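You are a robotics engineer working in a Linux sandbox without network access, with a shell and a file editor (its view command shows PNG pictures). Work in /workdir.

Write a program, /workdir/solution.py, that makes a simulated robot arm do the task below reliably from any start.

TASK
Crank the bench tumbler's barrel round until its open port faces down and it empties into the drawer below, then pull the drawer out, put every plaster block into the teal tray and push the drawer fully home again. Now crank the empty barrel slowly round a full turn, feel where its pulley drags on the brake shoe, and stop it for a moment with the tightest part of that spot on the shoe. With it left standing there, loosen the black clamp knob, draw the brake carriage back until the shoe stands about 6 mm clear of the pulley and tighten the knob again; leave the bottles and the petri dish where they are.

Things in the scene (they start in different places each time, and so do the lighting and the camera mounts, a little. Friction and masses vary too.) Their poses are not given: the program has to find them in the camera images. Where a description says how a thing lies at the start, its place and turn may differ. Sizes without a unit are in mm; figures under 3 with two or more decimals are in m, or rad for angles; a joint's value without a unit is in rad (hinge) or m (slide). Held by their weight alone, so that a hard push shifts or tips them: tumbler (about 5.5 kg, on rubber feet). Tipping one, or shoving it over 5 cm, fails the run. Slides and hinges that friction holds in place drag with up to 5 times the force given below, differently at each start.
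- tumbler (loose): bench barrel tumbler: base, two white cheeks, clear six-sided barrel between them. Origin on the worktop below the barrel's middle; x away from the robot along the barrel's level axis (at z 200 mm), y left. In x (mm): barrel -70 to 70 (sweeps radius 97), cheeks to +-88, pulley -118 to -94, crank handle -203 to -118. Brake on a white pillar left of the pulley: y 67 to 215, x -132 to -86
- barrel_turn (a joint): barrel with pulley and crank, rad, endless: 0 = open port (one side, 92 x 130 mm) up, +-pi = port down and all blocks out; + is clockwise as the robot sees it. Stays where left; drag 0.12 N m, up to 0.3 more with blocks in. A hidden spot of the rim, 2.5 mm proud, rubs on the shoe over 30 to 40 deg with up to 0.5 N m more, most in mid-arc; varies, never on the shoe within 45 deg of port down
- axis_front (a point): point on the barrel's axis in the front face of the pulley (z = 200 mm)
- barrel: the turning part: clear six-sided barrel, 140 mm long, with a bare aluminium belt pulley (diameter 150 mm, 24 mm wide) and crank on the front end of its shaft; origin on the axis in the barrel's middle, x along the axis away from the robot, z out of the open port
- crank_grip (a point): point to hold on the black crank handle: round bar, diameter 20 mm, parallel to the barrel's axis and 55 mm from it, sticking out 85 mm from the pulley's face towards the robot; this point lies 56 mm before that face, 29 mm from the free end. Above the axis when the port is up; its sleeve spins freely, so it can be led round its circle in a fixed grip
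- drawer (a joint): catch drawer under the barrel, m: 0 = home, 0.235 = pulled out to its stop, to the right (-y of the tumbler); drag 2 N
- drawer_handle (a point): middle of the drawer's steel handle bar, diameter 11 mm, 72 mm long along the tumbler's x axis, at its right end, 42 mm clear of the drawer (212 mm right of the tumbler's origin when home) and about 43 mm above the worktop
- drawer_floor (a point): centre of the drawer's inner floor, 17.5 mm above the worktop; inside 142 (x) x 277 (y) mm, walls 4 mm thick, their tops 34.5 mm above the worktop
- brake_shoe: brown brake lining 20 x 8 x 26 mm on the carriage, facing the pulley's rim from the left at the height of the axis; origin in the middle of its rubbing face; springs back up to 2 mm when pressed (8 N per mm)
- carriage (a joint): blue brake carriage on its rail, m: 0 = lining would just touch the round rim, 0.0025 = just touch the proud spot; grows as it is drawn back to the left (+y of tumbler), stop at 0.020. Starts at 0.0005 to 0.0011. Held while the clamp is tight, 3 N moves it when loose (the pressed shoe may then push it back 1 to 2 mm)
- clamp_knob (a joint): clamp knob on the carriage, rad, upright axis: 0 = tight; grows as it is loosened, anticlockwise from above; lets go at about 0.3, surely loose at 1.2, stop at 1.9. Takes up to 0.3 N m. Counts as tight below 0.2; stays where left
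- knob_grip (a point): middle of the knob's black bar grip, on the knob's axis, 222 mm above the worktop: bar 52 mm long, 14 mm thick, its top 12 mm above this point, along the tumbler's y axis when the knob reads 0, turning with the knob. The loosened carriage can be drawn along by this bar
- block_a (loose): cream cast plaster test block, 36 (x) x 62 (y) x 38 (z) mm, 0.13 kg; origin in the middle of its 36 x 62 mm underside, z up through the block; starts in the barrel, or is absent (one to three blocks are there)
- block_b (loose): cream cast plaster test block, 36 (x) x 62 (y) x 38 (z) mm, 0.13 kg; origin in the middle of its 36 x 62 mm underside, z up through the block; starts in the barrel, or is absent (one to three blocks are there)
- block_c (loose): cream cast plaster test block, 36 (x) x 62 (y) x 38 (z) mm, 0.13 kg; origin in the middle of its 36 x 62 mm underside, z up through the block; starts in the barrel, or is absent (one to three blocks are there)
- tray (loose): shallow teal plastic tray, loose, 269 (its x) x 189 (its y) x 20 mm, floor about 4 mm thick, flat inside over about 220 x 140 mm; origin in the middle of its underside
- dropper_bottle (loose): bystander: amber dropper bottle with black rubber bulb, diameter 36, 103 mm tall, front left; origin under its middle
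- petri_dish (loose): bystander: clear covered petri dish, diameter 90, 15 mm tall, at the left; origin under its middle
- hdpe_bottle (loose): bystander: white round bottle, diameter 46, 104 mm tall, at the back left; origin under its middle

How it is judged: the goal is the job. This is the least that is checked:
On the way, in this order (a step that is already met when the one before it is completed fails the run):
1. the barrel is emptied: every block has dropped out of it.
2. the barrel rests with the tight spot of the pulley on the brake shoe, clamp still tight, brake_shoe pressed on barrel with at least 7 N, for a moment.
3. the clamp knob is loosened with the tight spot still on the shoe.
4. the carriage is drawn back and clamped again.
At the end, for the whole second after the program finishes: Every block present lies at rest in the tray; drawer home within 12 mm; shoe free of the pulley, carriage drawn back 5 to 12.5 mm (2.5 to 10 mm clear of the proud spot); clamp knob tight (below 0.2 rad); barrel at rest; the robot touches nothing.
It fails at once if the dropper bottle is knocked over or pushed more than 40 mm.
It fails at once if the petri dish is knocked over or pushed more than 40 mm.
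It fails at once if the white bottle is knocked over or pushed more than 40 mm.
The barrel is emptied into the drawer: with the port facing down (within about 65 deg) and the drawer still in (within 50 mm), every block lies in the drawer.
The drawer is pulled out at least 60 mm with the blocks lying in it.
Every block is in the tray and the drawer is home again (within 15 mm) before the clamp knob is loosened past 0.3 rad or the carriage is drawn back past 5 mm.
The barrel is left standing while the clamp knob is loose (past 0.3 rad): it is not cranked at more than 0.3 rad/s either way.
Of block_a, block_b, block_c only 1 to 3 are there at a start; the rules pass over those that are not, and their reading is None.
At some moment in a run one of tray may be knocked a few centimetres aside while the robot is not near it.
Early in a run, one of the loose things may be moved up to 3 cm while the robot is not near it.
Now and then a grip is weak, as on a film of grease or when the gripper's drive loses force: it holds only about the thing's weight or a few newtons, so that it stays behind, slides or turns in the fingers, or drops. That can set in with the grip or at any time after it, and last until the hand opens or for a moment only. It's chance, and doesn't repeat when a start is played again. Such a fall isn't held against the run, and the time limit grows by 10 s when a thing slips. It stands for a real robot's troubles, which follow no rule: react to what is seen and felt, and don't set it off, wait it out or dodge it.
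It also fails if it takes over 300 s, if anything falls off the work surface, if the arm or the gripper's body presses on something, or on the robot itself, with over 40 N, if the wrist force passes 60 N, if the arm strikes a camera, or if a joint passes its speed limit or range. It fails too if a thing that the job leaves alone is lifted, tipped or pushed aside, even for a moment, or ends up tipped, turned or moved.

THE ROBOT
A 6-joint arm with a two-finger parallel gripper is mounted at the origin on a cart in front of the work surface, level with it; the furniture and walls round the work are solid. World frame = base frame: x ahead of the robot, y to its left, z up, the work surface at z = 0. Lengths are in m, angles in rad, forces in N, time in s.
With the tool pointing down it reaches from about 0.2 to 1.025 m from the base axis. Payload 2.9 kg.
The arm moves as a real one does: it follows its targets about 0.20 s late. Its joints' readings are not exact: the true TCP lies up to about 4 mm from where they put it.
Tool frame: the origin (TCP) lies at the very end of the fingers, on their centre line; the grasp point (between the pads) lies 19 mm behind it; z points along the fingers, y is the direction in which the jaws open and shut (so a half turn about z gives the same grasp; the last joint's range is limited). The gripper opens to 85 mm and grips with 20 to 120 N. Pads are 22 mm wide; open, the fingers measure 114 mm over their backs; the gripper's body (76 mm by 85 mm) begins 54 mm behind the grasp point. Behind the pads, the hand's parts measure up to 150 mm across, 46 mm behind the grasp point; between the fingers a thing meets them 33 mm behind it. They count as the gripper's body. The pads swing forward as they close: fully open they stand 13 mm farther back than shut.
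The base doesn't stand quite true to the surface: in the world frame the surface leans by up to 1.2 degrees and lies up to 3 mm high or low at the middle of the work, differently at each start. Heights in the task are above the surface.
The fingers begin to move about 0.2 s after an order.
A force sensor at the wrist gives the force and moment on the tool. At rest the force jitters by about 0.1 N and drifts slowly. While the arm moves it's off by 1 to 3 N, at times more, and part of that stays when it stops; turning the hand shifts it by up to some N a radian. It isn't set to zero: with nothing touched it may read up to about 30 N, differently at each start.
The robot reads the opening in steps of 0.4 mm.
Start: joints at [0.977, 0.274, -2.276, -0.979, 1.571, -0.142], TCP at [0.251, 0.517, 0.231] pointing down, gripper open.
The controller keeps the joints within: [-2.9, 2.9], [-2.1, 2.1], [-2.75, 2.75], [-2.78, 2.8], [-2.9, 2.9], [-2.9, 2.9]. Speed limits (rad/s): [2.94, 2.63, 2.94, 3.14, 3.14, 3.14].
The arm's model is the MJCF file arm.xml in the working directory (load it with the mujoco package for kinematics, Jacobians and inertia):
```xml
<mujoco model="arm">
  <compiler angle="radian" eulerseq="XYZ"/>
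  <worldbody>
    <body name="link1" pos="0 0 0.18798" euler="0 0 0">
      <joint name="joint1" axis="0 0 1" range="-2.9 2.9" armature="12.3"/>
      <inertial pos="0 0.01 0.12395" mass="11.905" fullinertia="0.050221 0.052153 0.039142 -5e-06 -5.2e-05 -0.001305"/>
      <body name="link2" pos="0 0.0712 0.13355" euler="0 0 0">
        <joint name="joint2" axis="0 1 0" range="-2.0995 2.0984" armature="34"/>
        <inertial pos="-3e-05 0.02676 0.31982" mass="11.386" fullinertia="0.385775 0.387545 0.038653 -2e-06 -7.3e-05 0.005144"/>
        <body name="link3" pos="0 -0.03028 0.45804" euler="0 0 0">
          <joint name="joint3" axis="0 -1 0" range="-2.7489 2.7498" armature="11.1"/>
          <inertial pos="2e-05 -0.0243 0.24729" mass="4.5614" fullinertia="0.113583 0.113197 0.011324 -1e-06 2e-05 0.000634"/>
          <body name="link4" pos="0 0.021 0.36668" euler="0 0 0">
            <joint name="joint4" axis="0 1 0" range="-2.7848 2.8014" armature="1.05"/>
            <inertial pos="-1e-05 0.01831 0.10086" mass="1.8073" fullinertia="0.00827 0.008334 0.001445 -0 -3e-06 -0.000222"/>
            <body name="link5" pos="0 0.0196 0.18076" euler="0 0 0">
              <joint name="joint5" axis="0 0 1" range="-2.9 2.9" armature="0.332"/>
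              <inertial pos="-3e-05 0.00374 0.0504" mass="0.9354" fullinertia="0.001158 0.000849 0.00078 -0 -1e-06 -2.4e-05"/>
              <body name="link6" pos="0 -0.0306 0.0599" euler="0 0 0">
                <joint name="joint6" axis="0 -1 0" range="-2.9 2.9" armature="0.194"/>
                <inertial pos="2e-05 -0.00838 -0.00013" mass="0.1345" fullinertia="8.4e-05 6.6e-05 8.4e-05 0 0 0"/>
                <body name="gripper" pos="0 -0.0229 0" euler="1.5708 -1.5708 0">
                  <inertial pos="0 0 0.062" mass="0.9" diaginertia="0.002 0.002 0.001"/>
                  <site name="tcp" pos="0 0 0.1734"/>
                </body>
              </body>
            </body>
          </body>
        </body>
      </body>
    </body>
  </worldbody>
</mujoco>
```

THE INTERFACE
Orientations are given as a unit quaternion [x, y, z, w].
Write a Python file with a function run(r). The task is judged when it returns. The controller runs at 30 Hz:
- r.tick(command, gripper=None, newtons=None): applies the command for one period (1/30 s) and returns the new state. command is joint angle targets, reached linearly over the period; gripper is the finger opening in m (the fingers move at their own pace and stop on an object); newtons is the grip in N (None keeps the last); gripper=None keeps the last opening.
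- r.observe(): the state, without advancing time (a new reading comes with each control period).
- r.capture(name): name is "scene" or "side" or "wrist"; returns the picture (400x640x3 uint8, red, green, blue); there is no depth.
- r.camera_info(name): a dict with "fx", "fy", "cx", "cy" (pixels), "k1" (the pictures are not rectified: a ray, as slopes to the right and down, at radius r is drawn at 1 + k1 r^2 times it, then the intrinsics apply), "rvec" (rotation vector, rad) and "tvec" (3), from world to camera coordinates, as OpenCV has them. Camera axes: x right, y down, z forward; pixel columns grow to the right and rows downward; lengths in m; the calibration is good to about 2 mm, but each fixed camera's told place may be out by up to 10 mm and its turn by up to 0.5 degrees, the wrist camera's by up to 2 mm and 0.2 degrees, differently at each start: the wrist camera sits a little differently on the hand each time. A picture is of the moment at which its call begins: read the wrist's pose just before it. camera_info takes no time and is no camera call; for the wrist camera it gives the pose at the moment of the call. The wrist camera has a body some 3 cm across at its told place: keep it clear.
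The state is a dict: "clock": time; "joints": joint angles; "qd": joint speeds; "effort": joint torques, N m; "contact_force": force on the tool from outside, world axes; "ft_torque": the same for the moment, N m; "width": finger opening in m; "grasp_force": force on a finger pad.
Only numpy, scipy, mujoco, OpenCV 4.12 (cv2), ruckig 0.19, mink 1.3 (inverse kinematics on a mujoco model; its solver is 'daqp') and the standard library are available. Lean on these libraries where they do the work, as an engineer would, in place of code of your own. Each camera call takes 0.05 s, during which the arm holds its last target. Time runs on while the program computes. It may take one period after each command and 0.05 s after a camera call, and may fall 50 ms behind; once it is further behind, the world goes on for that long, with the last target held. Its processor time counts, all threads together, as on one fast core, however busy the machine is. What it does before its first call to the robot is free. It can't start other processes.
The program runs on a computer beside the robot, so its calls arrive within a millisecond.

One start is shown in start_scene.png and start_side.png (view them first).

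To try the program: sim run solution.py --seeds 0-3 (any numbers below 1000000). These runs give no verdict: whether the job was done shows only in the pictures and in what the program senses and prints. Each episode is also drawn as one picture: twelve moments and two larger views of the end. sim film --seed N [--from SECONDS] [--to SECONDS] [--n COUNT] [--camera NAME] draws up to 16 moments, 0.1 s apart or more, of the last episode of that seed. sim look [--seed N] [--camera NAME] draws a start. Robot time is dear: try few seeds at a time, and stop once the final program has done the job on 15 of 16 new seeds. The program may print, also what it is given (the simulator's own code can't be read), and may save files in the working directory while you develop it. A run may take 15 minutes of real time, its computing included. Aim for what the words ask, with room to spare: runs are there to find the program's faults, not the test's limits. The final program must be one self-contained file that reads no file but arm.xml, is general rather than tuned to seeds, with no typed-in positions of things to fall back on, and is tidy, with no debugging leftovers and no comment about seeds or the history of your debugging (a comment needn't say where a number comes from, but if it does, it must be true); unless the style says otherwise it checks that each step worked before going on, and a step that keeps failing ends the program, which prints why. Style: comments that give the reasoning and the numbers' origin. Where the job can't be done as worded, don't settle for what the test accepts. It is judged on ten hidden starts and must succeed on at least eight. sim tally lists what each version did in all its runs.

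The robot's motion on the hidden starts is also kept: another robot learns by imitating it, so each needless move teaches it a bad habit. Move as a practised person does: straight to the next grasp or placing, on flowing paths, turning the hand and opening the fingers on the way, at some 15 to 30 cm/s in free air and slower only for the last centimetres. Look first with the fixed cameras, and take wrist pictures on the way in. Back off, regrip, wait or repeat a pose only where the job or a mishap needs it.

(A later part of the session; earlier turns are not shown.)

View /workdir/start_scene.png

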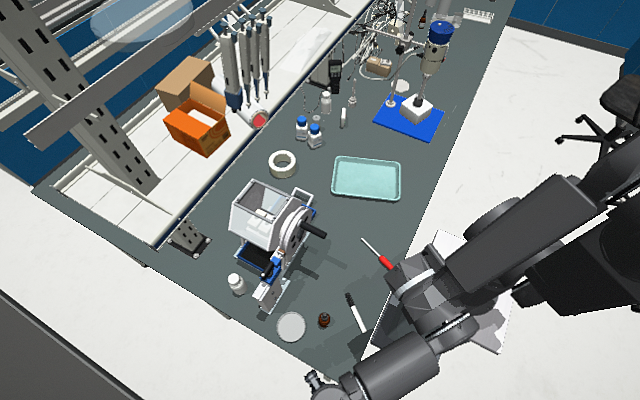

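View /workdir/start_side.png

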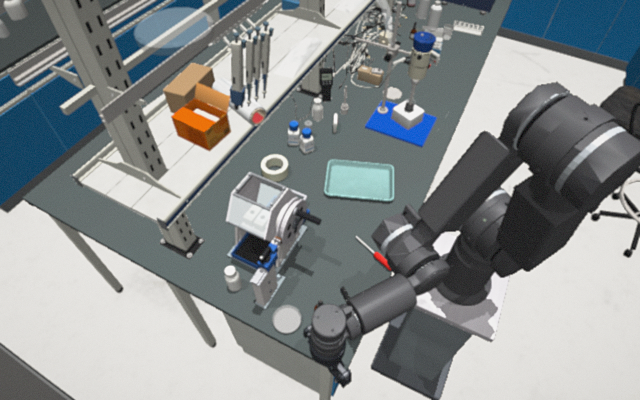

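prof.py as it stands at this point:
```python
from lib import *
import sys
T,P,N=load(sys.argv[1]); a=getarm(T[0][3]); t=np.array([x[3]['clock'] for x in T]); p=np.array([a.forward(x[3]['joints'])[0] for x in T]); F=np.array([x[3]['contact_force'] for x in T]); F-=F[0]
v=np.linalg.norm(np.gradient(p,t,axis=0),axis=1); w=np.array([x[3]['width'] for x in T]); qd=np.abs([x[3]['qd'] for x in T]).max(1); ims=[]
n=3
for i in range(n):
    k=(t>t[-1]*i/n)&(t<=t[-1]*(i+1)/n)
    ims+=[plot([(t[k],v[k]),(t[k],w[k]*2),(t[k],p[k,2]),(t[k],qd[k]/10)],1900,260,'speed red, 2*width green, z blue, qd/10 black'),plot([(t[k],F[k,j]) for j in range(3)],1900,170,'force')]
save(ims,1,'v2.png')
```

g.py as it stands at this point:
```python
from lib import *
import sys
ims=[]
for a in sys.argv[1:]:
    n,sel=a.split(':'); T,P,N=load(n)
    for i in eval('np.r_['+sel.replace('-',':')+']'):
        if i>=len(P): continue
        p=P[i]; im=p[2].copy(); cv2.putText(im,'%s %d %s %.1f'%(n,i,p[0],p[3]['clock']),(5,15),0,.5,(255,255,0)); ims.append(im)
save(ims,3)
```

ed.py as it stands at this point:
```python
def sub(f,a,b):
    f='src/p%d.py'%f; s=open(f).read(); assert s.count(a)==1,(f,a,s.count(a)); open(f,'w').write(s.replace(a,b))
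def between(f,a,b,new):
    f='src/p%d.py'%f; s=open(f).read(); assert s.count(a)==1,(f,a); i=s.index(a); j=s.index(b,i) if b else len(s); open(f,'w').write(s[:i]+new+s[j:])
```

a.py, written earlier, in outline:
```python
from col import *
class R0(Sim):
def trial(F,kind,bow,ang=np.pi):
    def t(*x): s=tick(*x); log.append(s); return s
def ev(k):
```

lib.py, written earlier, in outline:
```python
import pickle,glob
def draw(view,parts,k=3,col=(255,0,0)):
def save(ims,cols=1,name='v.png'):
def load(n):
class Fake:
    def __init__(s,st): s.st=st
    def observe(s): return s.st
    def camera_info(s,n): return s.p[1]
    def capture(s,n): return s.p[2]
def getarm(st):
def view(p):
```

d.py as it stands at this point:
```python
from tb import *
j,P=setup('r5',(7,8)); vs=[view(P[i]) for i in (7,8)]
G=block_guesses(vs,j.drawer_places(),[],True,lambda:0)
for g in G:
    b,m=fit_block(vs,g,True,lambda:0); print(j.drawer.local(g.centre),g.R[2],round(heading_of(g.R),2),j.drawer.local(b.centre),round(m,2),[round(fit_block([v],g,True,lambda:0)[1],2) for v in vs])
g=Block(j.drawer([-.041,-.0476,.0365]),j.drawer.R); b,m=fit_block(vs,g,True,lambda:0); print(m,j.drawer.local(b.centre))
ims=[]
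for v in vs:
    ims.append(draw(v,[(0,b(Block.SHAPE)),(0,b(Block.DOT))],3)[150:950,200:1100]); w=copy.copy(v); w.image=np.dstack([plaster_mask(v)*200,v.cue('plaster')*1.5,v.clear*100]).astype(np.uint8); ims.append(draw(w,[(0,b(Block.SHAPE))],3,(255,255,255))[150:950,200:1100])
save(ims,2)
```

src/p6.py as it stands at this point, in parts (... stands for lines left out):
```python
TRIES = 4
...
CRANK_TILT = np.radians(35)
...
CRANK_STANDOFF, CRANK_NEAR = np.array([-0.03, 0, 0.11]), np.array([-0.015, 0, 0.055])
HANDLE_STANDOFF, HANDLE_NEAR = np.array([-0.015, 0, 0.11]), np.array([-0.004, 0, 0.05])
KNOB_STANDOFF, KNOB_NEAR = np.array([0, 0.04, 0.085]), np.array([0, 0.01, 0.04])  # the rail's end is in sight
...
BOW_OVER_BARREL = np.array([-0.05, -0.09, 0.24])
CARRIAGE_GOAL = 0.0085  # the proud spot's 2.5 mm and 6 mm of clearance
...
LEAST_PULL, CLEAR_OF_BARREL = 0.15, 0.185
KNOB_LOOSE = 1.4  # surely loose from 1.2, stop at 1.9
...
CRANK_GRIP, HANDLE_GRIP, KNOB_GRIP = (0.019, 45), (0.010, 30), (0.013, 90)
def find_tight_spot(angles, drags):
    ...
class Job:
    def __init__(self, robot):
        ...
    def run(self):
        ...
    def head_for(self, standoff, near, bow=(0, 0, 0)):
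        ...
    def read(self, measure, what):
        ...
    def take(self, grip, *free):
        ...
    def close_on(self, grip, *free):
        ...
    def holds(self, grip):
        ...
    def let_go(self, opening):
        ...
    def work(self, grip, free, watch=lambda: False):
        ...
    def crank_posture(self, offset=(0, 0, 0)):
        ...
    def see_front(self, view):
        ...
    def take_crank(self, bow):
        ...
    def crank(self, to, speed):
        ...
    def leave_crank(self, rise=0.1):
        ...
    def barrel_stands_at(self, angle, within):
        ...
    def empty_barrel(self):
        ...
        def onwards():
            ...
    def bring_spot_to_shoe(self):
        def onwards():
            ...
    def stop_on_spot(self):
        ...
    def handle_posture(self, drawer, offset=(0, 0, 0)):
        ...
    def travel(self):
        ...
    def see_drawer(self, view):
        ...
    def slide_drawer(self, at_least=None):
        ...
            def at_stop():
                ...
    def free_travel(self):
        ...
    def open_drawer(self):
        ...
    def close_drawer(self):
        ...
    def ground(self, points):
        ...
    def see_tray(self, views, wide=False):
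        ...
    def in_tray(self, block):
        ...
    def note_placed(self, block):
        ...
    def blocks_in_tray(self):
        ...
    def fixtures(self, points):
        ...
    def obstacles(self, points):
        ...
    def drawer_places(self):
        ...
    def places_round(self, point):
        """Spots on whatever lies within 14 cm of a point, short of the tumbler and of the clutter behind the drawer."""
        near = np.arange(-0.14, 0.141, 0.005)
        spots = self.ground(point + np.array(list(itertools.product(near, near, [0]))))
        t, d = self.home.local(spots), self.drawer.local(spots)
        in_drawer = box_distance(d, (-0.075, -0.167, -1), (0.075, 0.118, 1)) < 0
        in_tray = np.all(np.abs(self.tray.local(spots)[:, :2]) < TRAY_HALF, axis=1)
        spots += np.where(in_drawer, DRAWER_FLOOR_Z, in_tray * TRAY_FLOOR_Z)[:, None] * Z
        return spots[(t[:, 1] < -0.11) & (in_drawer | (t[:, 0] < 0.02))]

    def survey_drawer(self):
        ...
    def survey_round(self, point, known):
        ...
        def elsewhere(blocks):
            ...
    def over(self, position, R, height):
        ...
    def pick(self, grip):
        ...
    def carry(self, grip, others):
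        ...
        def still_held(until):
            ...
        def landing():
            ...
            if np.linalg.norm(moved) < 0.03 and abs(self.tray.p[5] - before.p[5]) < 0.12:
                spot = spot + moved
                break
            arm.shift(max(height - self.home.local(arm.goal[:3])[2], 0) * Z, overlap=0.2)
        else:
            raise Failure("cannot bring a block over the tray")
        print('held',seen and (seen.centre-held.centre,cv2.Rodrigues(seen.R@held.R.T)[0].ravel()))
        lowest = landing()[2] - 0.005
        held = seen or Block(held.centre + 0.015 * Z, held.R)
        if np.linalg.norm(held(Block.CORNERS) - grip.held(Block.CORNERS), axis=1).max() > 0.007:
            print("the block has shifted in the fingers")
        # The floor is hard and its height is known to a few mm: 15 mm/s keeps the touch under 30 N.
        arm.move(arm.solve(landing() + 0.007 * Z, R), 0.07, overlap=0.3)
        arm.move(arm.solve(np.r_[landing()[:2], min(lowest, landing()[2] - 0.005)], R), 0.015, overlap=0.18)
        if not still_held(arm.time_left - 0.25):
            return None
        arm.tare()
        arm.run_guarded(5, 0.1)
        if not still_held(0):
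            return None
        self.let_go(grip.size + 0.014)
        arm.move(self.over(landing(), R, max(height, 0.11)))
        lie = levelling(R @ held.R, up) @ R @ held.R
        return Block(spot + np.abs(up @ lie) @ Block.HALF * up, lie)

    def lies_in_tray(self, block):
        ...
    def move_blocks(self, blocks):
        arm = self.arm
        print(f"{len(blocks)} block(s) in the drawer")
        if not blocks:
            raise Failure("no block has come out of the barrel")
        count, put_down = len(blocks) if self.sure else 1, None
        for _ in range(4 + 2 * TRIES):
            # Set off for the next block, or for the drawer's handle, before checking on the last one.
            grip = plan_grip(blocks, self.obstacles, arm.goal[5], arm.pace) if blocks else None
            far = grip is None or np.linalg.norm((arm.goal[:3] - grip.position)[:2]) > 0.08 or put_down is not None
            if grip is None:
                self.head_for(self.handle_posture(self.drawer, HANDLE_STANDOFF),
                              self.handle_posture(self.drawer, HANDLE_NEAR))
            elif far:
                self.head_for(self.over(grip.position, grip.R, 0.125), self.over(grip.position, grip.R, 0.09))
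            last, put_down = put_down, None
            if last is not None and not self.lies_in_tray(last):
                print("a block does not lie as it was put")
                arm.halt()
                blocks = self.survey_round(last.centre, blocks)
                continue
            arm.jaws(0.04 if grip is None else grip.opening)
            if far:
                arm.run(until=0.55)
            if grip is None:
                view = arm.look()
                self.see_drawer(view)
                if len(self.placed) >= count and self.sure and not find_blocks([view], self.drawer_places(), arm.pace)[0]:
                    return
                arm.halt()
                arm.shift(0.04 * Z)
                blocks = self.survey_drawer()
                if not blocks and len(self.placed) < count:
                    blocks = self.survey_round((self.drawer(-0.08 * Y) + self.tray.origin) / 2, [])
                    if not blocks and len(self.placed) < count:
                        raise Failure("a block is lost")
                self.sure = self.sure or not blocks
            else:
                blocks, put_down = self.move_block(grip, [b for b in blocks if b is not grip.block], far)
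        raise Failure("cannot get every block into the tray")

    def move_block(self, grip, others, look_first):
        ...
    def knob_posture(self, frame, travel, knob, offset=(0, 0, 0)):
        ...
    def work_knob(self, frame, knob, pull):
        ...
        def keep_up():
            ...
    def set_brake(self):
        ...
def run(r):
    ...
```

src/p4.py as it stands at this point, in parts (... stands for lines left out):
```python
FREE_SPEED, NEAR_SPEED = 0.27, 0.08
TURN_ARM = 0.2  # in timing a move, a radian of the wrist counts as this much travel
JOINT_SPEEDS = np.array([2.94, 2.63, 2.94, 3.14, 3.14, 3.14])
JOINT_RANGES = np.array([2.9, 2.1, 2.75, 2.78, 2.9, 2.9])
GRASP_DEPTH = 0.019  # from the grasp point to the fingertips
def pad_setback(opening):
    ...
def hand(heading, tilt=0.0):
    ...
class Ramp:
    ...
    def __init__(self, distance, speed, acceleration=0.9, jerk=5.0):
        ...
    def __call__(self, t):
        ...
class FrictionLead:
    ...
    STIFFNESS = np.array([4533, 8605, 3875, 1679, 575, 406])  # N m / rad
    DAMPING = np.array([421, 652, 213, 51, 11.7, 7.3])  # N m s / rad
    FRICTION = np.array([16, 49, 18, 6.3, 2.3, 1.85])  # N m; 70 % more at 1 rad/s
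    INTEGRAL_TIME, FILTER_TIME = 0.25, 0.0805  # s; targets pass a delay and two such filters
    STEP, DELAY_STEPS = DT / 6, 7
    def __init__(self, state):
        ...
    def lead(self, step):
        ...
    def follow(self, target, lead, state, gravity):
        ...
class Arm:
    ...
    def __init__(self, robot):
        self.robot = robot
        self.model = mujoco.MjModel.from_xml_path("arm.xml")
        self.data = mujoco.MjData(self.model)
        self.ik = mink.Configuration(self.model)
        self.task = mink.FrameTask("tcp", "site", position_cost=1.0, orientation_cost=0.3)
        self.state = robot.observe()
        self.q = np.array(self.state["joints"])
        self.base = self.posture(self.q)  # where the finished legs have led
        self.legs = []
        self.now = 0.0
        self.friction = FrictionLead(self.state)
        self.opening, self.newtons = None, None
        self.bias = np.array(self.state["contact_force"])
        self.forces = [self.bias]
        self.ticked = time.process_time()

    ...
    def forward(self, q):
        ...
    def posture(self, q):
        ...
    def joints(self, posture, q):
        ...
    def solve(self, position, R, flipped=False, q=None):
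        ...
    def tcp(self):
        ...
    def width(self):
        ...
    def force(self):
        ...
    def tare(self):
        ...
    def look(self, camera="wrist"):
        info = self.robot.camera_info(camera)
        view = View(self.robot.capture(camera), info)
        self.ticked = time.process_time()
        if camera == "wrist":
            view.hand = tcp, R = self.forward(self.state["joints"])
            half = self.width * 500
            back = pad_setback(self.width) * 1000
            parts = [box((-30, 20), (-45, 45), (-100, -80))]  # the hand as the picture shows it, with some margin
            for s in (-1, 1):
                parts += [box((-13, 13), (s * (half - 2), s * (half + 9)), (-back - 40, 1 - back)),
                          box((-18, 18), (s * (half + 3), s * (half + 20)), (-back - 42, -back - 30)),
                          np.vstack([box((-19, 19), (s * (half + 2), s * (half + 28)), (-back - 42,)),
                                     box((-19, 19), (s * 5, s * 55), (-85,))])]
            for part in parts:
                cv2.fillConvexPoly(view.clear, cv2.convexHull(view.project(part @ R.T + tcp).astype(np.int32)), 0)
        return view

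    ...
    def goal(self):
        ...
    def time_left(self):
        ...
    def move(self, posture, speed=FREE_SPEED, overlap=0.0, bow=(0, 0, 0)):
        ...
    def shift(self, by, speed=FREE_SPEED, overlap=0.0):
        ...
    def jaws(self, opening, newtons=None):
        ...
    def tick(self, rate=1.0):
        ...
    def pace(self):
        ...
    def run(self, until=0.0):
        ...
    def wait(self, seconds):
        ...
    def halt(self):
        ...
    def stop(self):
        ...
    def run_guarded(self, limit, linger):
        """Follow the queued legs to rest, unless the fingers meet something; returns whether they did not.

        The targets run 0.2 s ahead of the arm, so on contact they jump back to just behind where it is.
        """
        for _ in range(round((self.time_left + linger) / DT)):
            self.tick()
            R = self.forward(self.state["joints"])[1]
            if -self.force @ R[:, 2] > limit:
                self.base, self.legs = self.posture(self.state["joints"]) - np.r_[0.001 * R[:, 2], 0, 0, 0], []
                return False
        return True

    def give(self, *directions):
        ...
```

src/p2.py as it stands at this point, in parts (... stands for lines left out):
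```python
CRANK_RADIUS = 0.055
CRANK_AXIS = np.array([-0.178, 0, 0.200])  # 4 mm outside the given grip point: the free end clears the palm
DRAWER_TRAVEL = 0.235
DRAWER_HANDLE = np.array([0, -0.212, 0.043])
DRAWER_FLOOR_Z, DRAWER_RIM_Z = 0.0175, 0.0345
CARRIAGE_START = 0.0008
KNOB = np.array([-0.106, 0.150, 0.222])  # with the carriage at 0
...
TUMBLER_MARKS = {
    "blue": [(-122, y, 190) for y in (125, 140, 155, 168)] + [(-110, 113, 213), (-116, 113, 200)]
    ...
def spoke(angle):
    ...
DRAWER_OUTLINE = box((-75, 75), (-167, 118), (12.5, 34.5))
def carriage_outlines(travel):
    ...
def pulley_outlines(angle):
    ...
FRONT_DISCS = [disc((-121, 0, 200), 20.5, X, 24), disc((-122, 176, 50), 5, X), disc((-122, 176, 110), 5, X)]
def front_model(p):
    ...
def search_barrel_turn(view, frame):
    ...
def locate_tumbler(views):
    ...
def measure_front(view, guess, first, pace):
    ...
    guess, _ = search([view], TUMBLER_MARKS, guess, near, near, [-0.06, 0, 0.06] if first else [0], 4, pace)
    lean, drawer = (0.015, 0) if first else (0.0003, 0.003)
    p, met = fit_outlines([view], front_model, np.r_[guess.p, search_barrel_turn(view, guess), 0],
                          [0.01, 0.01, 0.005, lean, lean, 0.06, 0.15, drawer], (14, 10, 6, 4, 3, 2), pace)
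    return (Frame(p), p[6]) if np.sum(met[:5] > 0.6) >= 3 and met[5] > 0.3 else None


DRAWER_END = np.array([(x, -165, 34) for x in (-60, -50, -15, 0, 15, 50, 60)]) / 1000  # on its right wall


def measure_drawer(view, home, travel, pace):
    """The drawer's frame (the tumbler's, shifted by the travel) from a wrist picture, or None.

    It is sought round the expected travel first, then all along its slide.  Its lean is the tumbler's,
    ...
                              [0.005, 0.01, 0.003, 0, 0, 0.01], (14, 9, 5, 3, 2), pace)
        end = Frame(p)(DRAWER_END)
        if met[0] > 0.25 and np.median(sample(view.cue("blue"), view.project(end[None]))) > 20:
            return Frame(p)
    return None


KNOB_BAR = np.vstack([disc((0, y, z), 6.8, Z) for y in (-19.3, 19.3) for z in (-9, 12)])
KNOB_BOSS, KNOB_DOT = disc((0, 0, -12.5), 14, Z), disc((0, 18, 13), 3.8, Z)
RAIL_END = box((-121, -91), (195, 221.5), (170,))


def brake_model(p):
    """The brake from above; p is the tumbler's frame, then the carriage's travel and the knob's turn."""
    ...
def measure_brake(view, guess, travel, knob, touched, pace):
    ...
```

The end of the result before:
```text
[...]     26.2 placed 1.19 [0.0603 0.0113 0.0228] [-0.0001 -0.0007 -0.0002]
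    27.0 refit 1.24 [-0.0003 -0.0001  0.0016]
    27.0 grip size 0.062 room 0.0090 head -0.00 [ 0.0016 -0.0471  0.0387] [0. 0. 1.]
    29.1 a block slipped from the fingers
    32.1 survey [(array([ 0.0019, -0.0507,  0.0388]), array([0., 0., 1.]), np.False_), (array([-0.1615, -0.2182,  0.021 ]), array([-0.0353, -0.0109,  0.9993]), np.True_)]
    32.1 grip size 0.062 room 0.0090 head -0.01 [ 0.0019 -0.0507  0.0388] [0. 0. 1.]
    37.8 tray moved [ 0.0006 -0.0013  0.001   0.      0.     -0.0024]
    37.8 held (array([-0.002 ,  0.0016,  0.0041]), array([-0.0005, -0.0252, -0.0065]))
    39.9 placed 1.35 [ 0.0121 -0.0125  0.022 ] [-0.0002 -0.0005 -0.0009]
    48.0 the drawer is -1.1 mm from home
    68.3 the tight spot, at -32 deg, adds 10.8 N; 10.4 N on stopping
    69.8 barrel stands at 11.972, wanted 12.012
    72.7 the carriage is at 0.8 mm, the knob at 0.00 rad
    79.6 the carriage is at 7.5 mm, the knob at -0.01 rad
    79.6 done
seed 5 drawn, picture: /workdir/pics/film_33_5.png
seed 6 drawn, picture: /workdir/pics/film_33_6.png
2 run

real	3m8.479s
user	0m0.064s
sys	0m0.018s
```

```bash
cd /workdir && python3 prof.py r5; cp v2.png v3.png; python3 prof.py r6; python3 g.py r5:8-19 r6:13-19
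```

View /workdir/v3.png

View /workdir/v2.png

View /workdir/v.png

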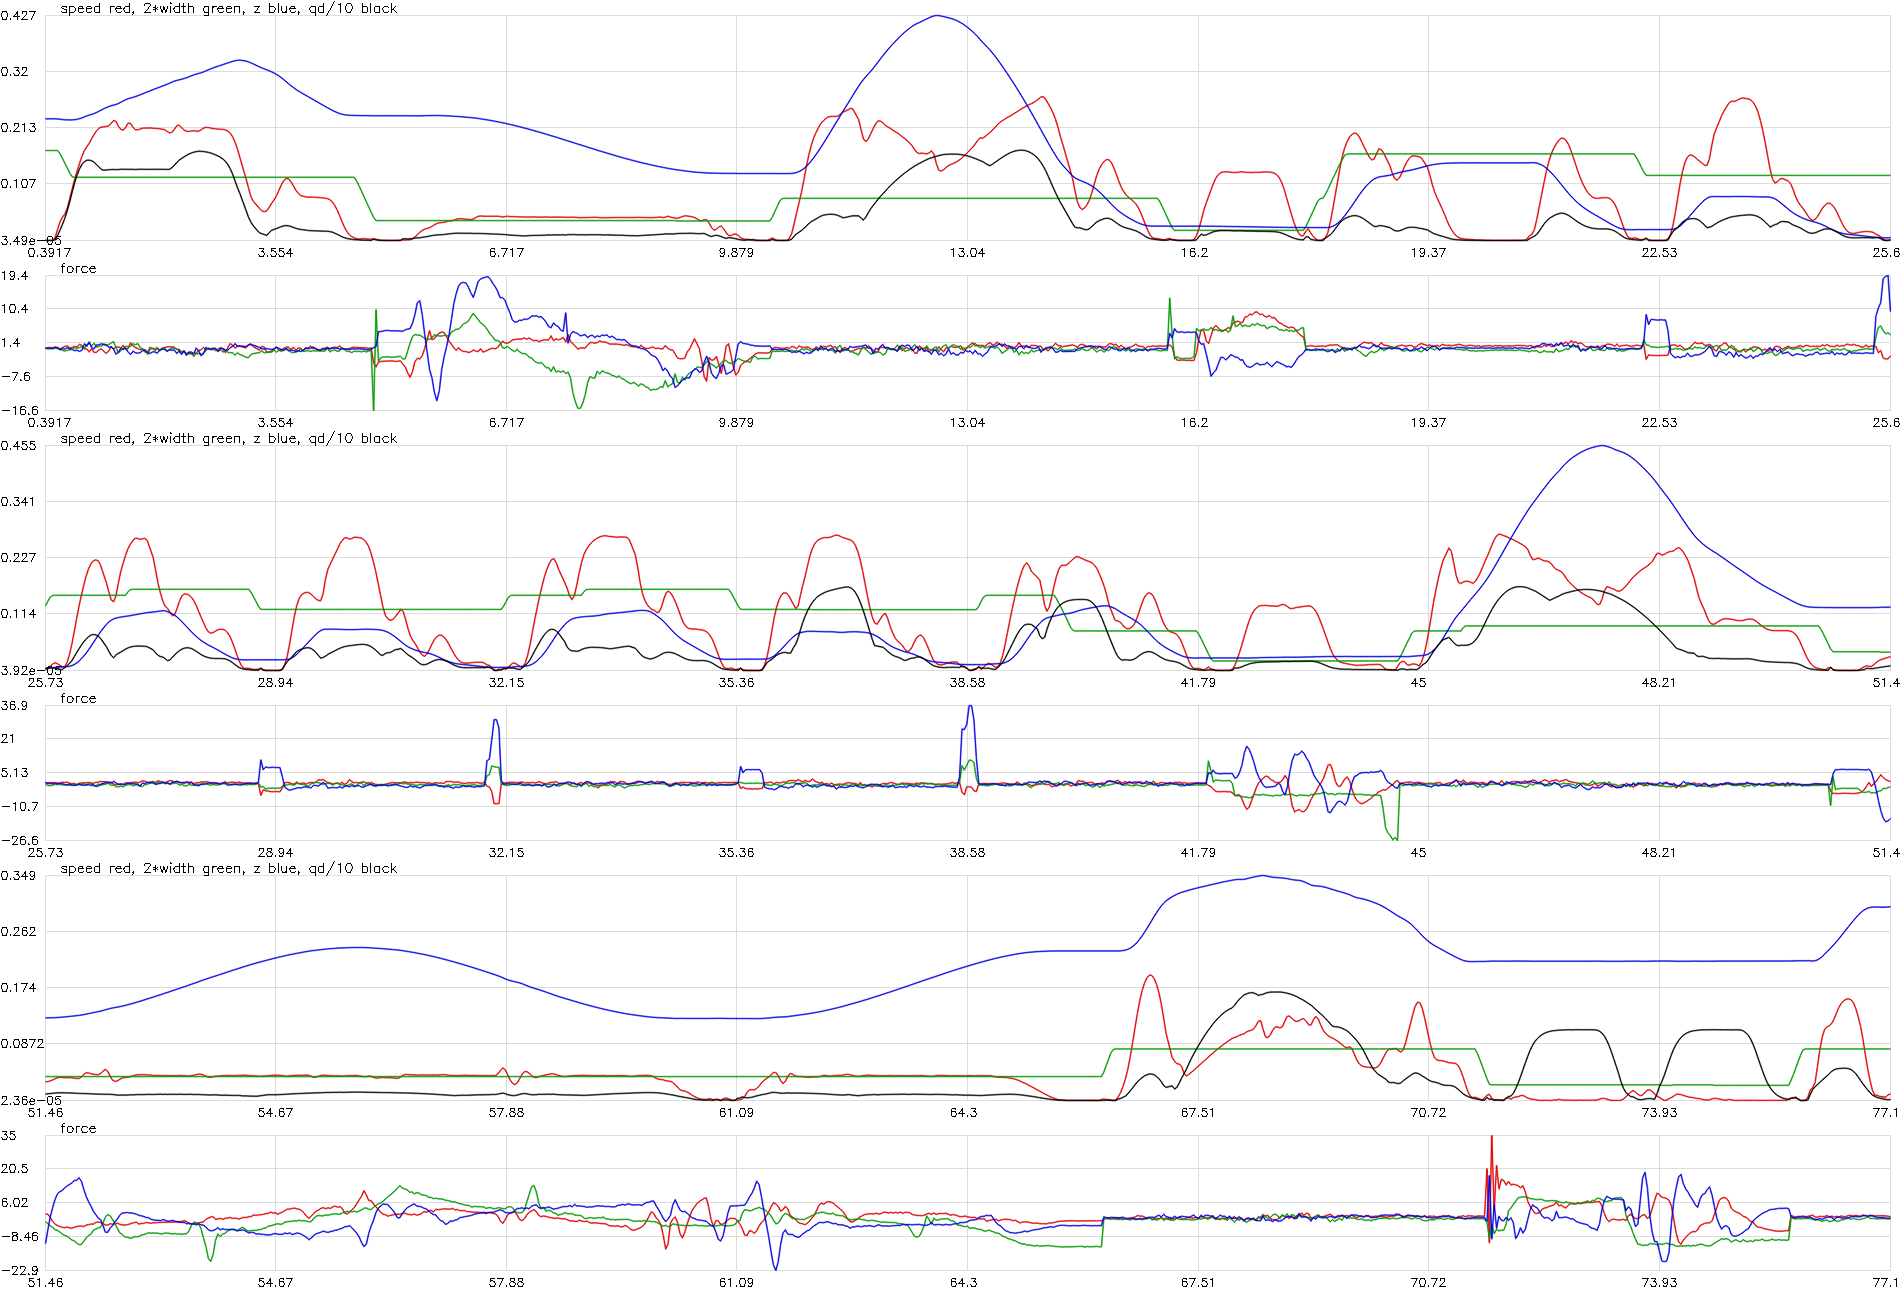

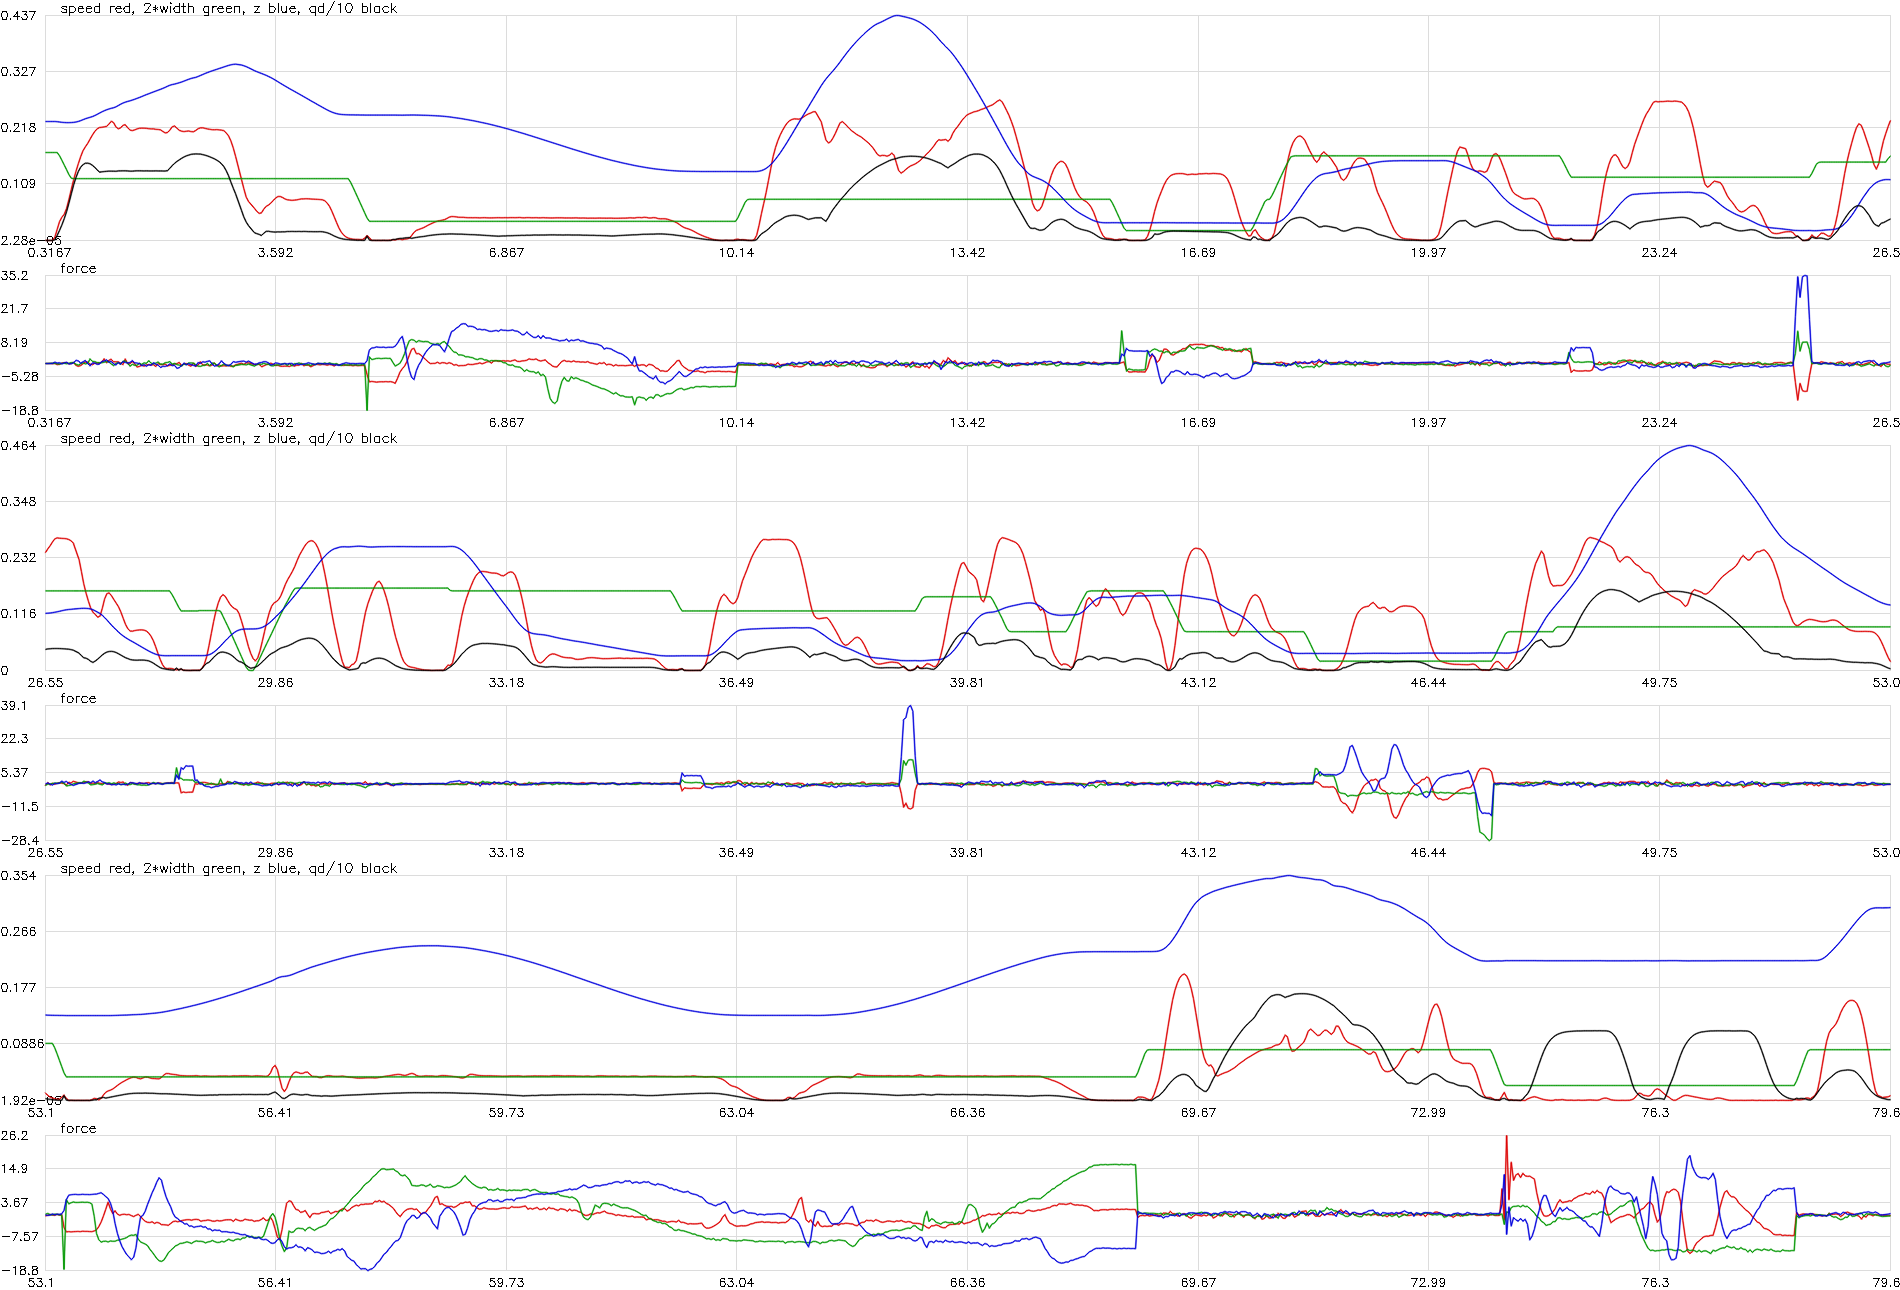

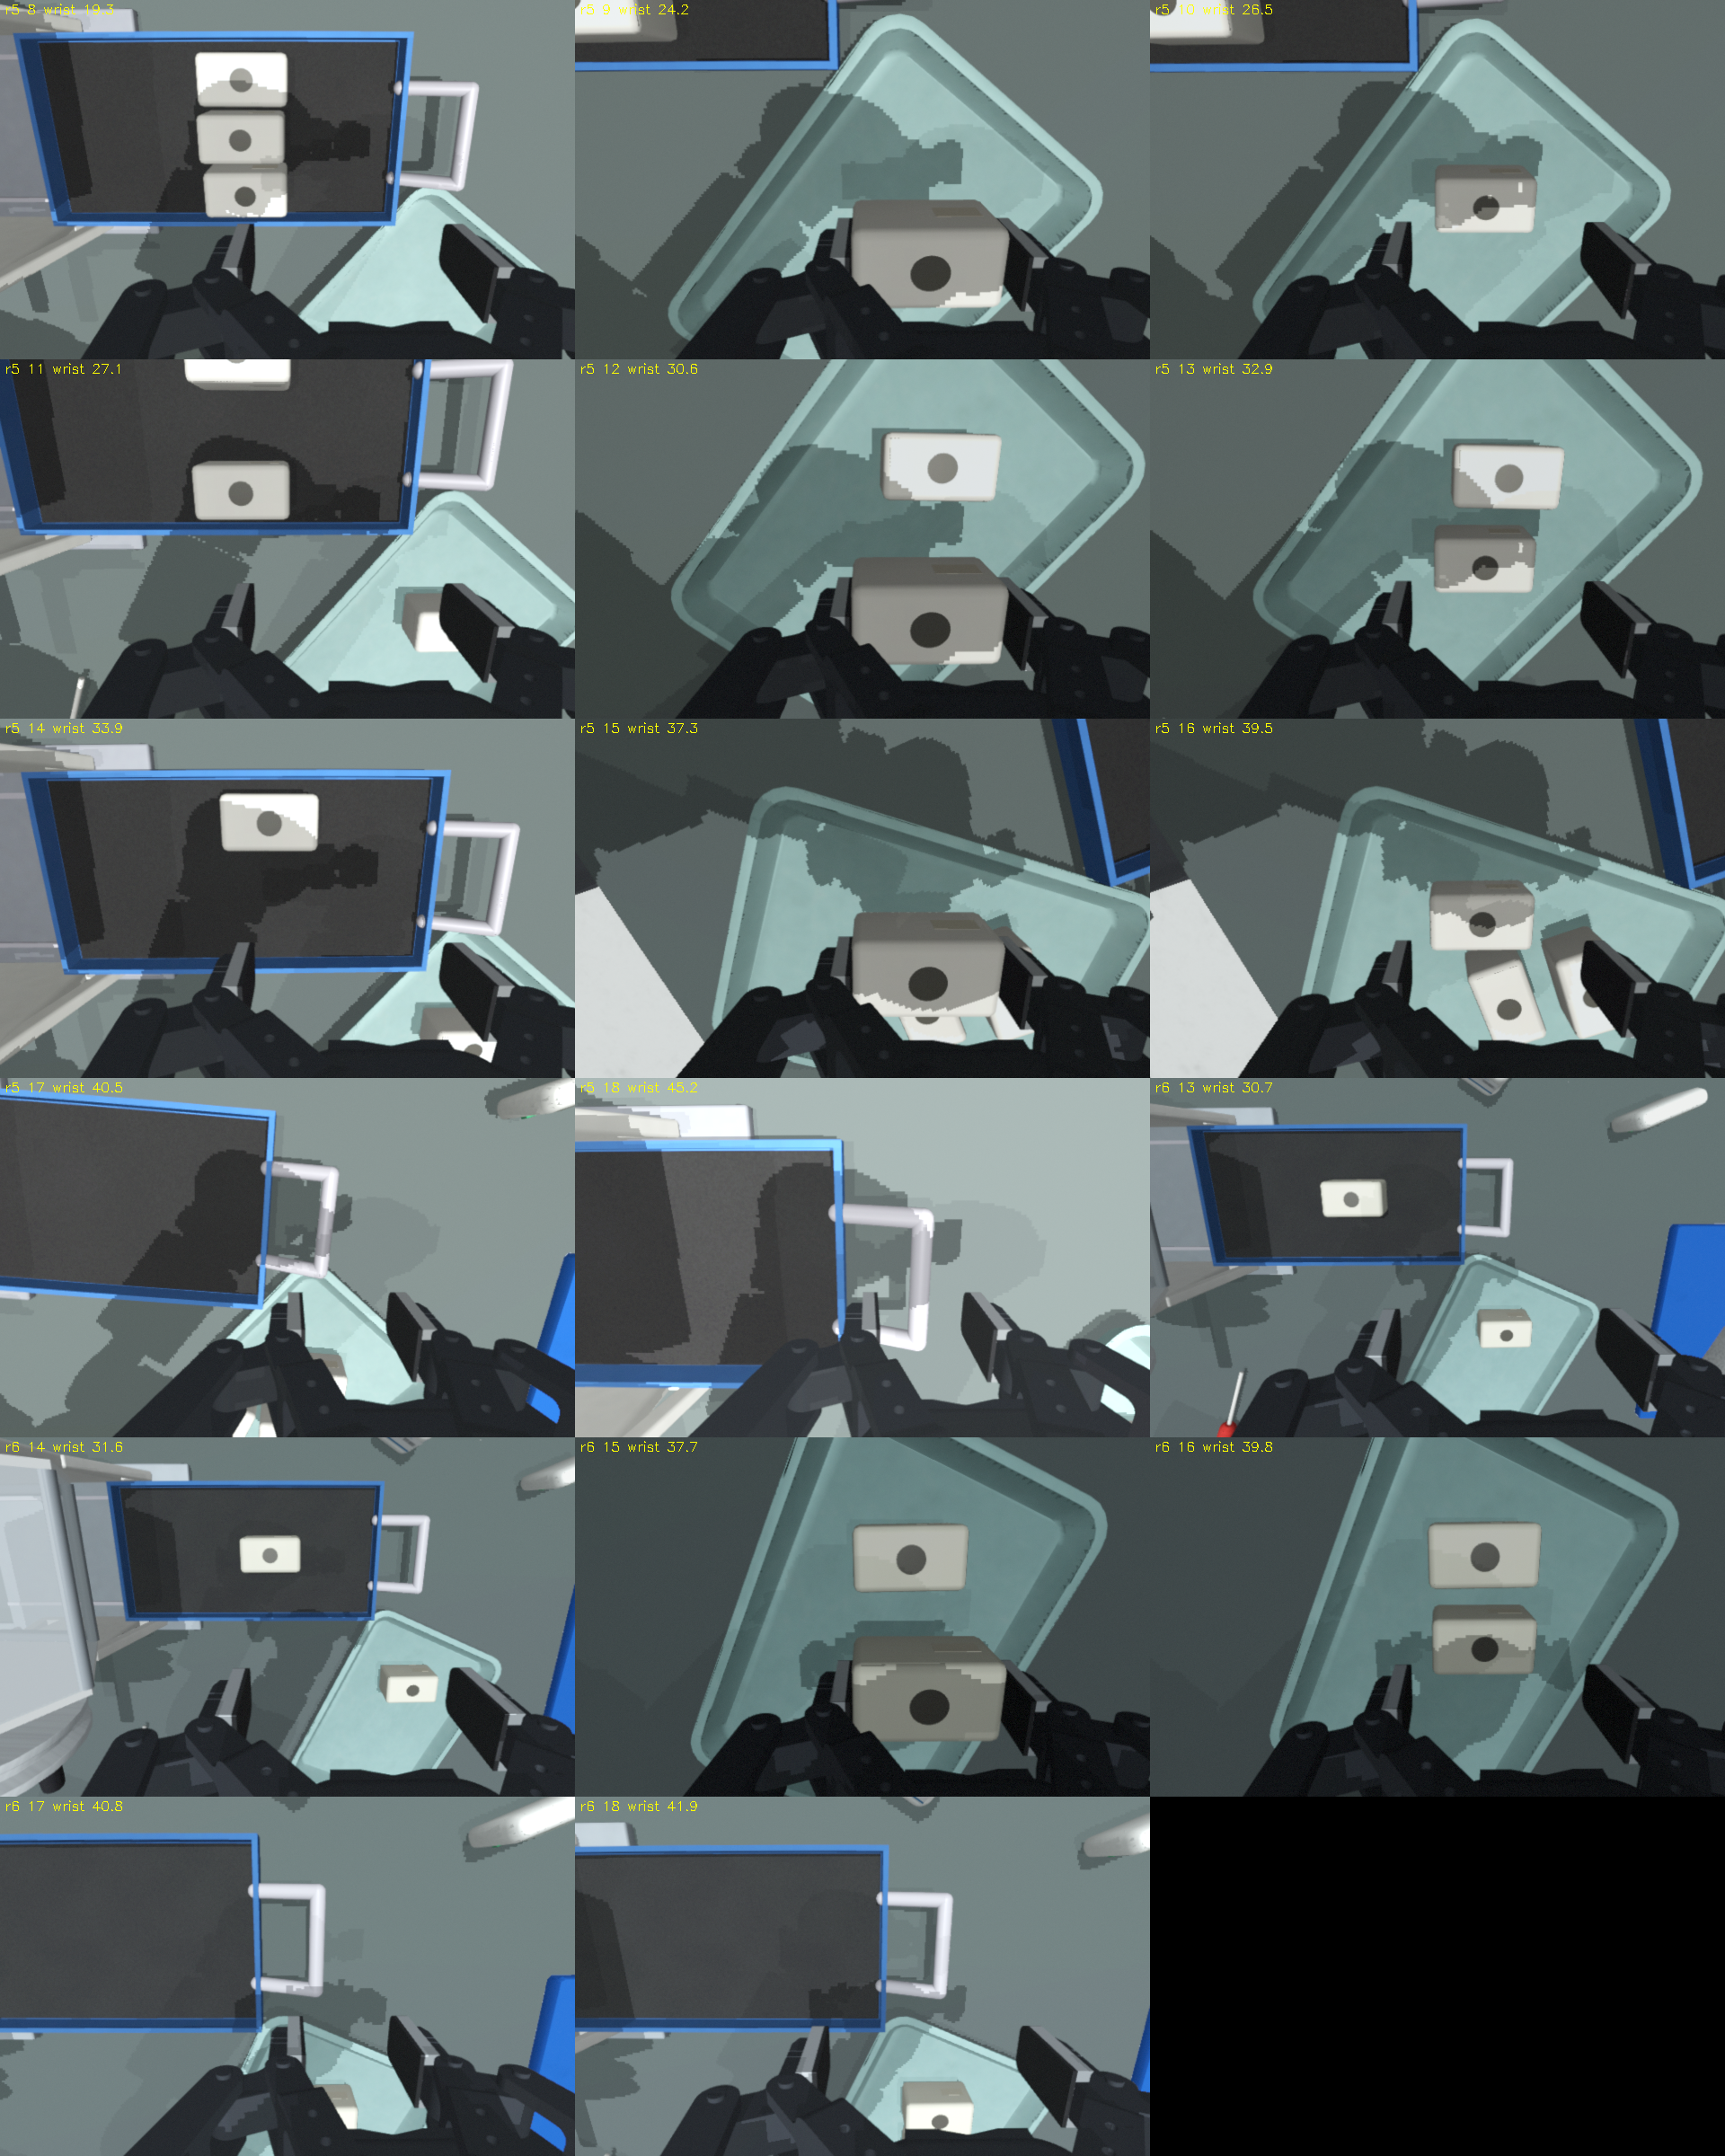

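```bash
cd /workdir && python3 - <<'E'
from ed import *
between(6,'        lowest = landing()[2] - 0.005','        if not still_held(arm.time_left','''        lowest = landing()[2]
        held = seen or Block(held.centre + 0.015 * Z, held.R)
        if np.linalg.norm(held(Block.CORNERS) - grip.held(Block.CORNERS), axis=1).max() > 0.007:
            print("the block has shifted in the fingers")
        if seen is not None:
            lowest = landing()[2]
            if abs(seen.centre[1]) < 0.003:  # the jaws centre the block, so the rest is the camera's error
                arm.camera_error += 0.7 * seen.centre[1]
        # The floor is hard and its height is known to 2 mm, so the block is let go that far above it.
        # Should it touch all the same, 12 mm/s keeps the force to about 30 N.
        arm.move(arm.solve(landing() + 0.006 * Z, R), 0.07, overlap=0.3)
        arm.move(arm.solve(np.r_[landing()[:2], min(lowest, landing()[2]) + 0.002], R), 0.012, overlap=0.18)
''')
sub(6,'''        if not still_held(arm.time_left - 0.25):
            return None
        arm.tare()
        arm.run_guarded(5, 0.1)
''','''        if not still_held(arm.time_left - 0.15):
            return None
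        arm.tare()
        arm.run_guarded(5, 0)
''')
sub(4,'R[:, 2], 0, 0, 0], []','R[:, 2], 0, 0, 0], []')
sub(4,'np.r_[0.001 * R[:, 2]','np.r_[0.002 * R[:, 2]')
sub(4,'''            half = self.width * 500
''','''            view.t = view.t + view.R @ R[:, 1] * self.camera_error
            half = self.width * 500
''')
sub(4,'''        self.opening, self.newtons = None, None
''','''        self.opening, self.newtons = None, None
        self.camera_error = 0.0  # how far the wrist camera's told place is out along the jaws' line
''')
sub(6,'(t[:, 1] < -0.11) & (in_drawer | (t[:, 0] < 0.02))','np.where(in_drawer, t[:, 1] < -0.11, (t[:, 1] < -0.16) & (t[:, 0] < 0.02))')
sub(6,'count, put_down = len(blocks) if self.sure else 1, None','count, counted, put_down = len(blocks) if self.sure else 1, self.sure, None')
sub(6,'>= count and self.sure and not','>= count and counted and not')
sub(6,'self.sure = self.sure or not blocks','counted = self.sure or not blocks')
between(2,'DRAWER_END = ','KNOB_BAR = ','''# Spots on the top of the drawer's right wall, then of its side walls (mm).
DRAWER_MARKS = {"blue": [(x, -165, 34) for x in (-60, -50, -15, 0, 15, 50, 60)]
                + [(x, y, 34) for x in (-73, 73) for y in (-150, -120)]}


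def measure_drawer(view, home, travel, pace):
    """The drawer's frame (the tumbler's, shifted by the travel) from a wrist picture, or None.

    It is sought at the expected travel first, then all along its slide and 30 mm to either side.  Its lean
    is the tumbler's, which the picture of the drawer's end alone shows less well.
    """
    for wide in (False, True):
        start = Frame(np.r_[home(-travel * Y), home.p[3:]])
        if wide:
            along = travel - np.arange(-0.03, DRAWER_TRAVEL + 0.004, 0.003)
            start, _ = search([view], DRAWER_MARKS, start, np.arange(-0.045, 0.046, 0.003), along, [0], 2, pace)
        p, met = fit_outlines([view], lambda p: [("blue", Frame(p)(DRAWER_OUTLINE))], start.p,
                              [0.005, 0.01, 0.003, 0, 0, 0.01], (14, 9, 5, 3, 2), pace)
        end = Frame(p)(np.array(DRAWER_MARKS["blue"][:7]) / 1000)
        if met[0] > 0.5 and np.median(sample(view.cue("blue"), view.project(end[None]))) > 20:
            return Frame(p)
    return None


''')
E
cat > d.py <<'E'
from lib import *
_fo=fit_outlines
def fit_outlines(*a,**k):
    r=_fo(*a,**k); global last; last=r[1]; return r
for n in ('r1','r2','r4','r5','r6','r7'):
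    T,P,N=load(n); F0=locate_tumbler([view(P[0]),view(P[1])]); F,_=measure_front(view(P[2]),F0,True,lambda:0); print(n,'coarse err',(F.p-F0.p)[[0,1,5]],last.round(1))
    H=measure_drawer(view(P[5]),F,0,lambda:0); o=[round(last[0],2)]
    for d in ([.03,0],[-.02,.02],[0,-.03],[.012,0]):
        H2=measure_drawer(view(P[5]),Frame(F.p+np.r_[d,0,0,0,0]),0,lambda:0); o.append(H2 and np.abs(H2.p-H.p)[:3].max().round(4))
    print(o)
    o=[]
    for i in range(6,len(P)-4):
        if P[i][0]!='wrist': continue
        v=view(P[i]); l=H.local(v.hand[0])
        if abs(l[0])<.06 and l[1]<-.15 and v.hand[1][2,2]<-.95: D=measure_drawer(v,H,.1,lambda:0); o.append((i,D and round(-H.local(D.origin)[1],3),round(last[0],2)))
    print(str(o).replace('np.float64',''))
E
python3 d.py
```

```text
Traceback (most recent call last):
  File "/workdir/d.py", line 6, in <module>
    T,P,N=load(n); F0=locate_tumbler([view(P[0]),view(P[1])]); F,_=measure_front(view(P[2]),F0,True,lambda:0); print(n,'coarse err',(F.p-F0.p)[[0,1,5]],last.round(1))
                                                                                                                                                        ^^^^
NameError: name 'last' is not defined. Did you mean: 'list'?
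```

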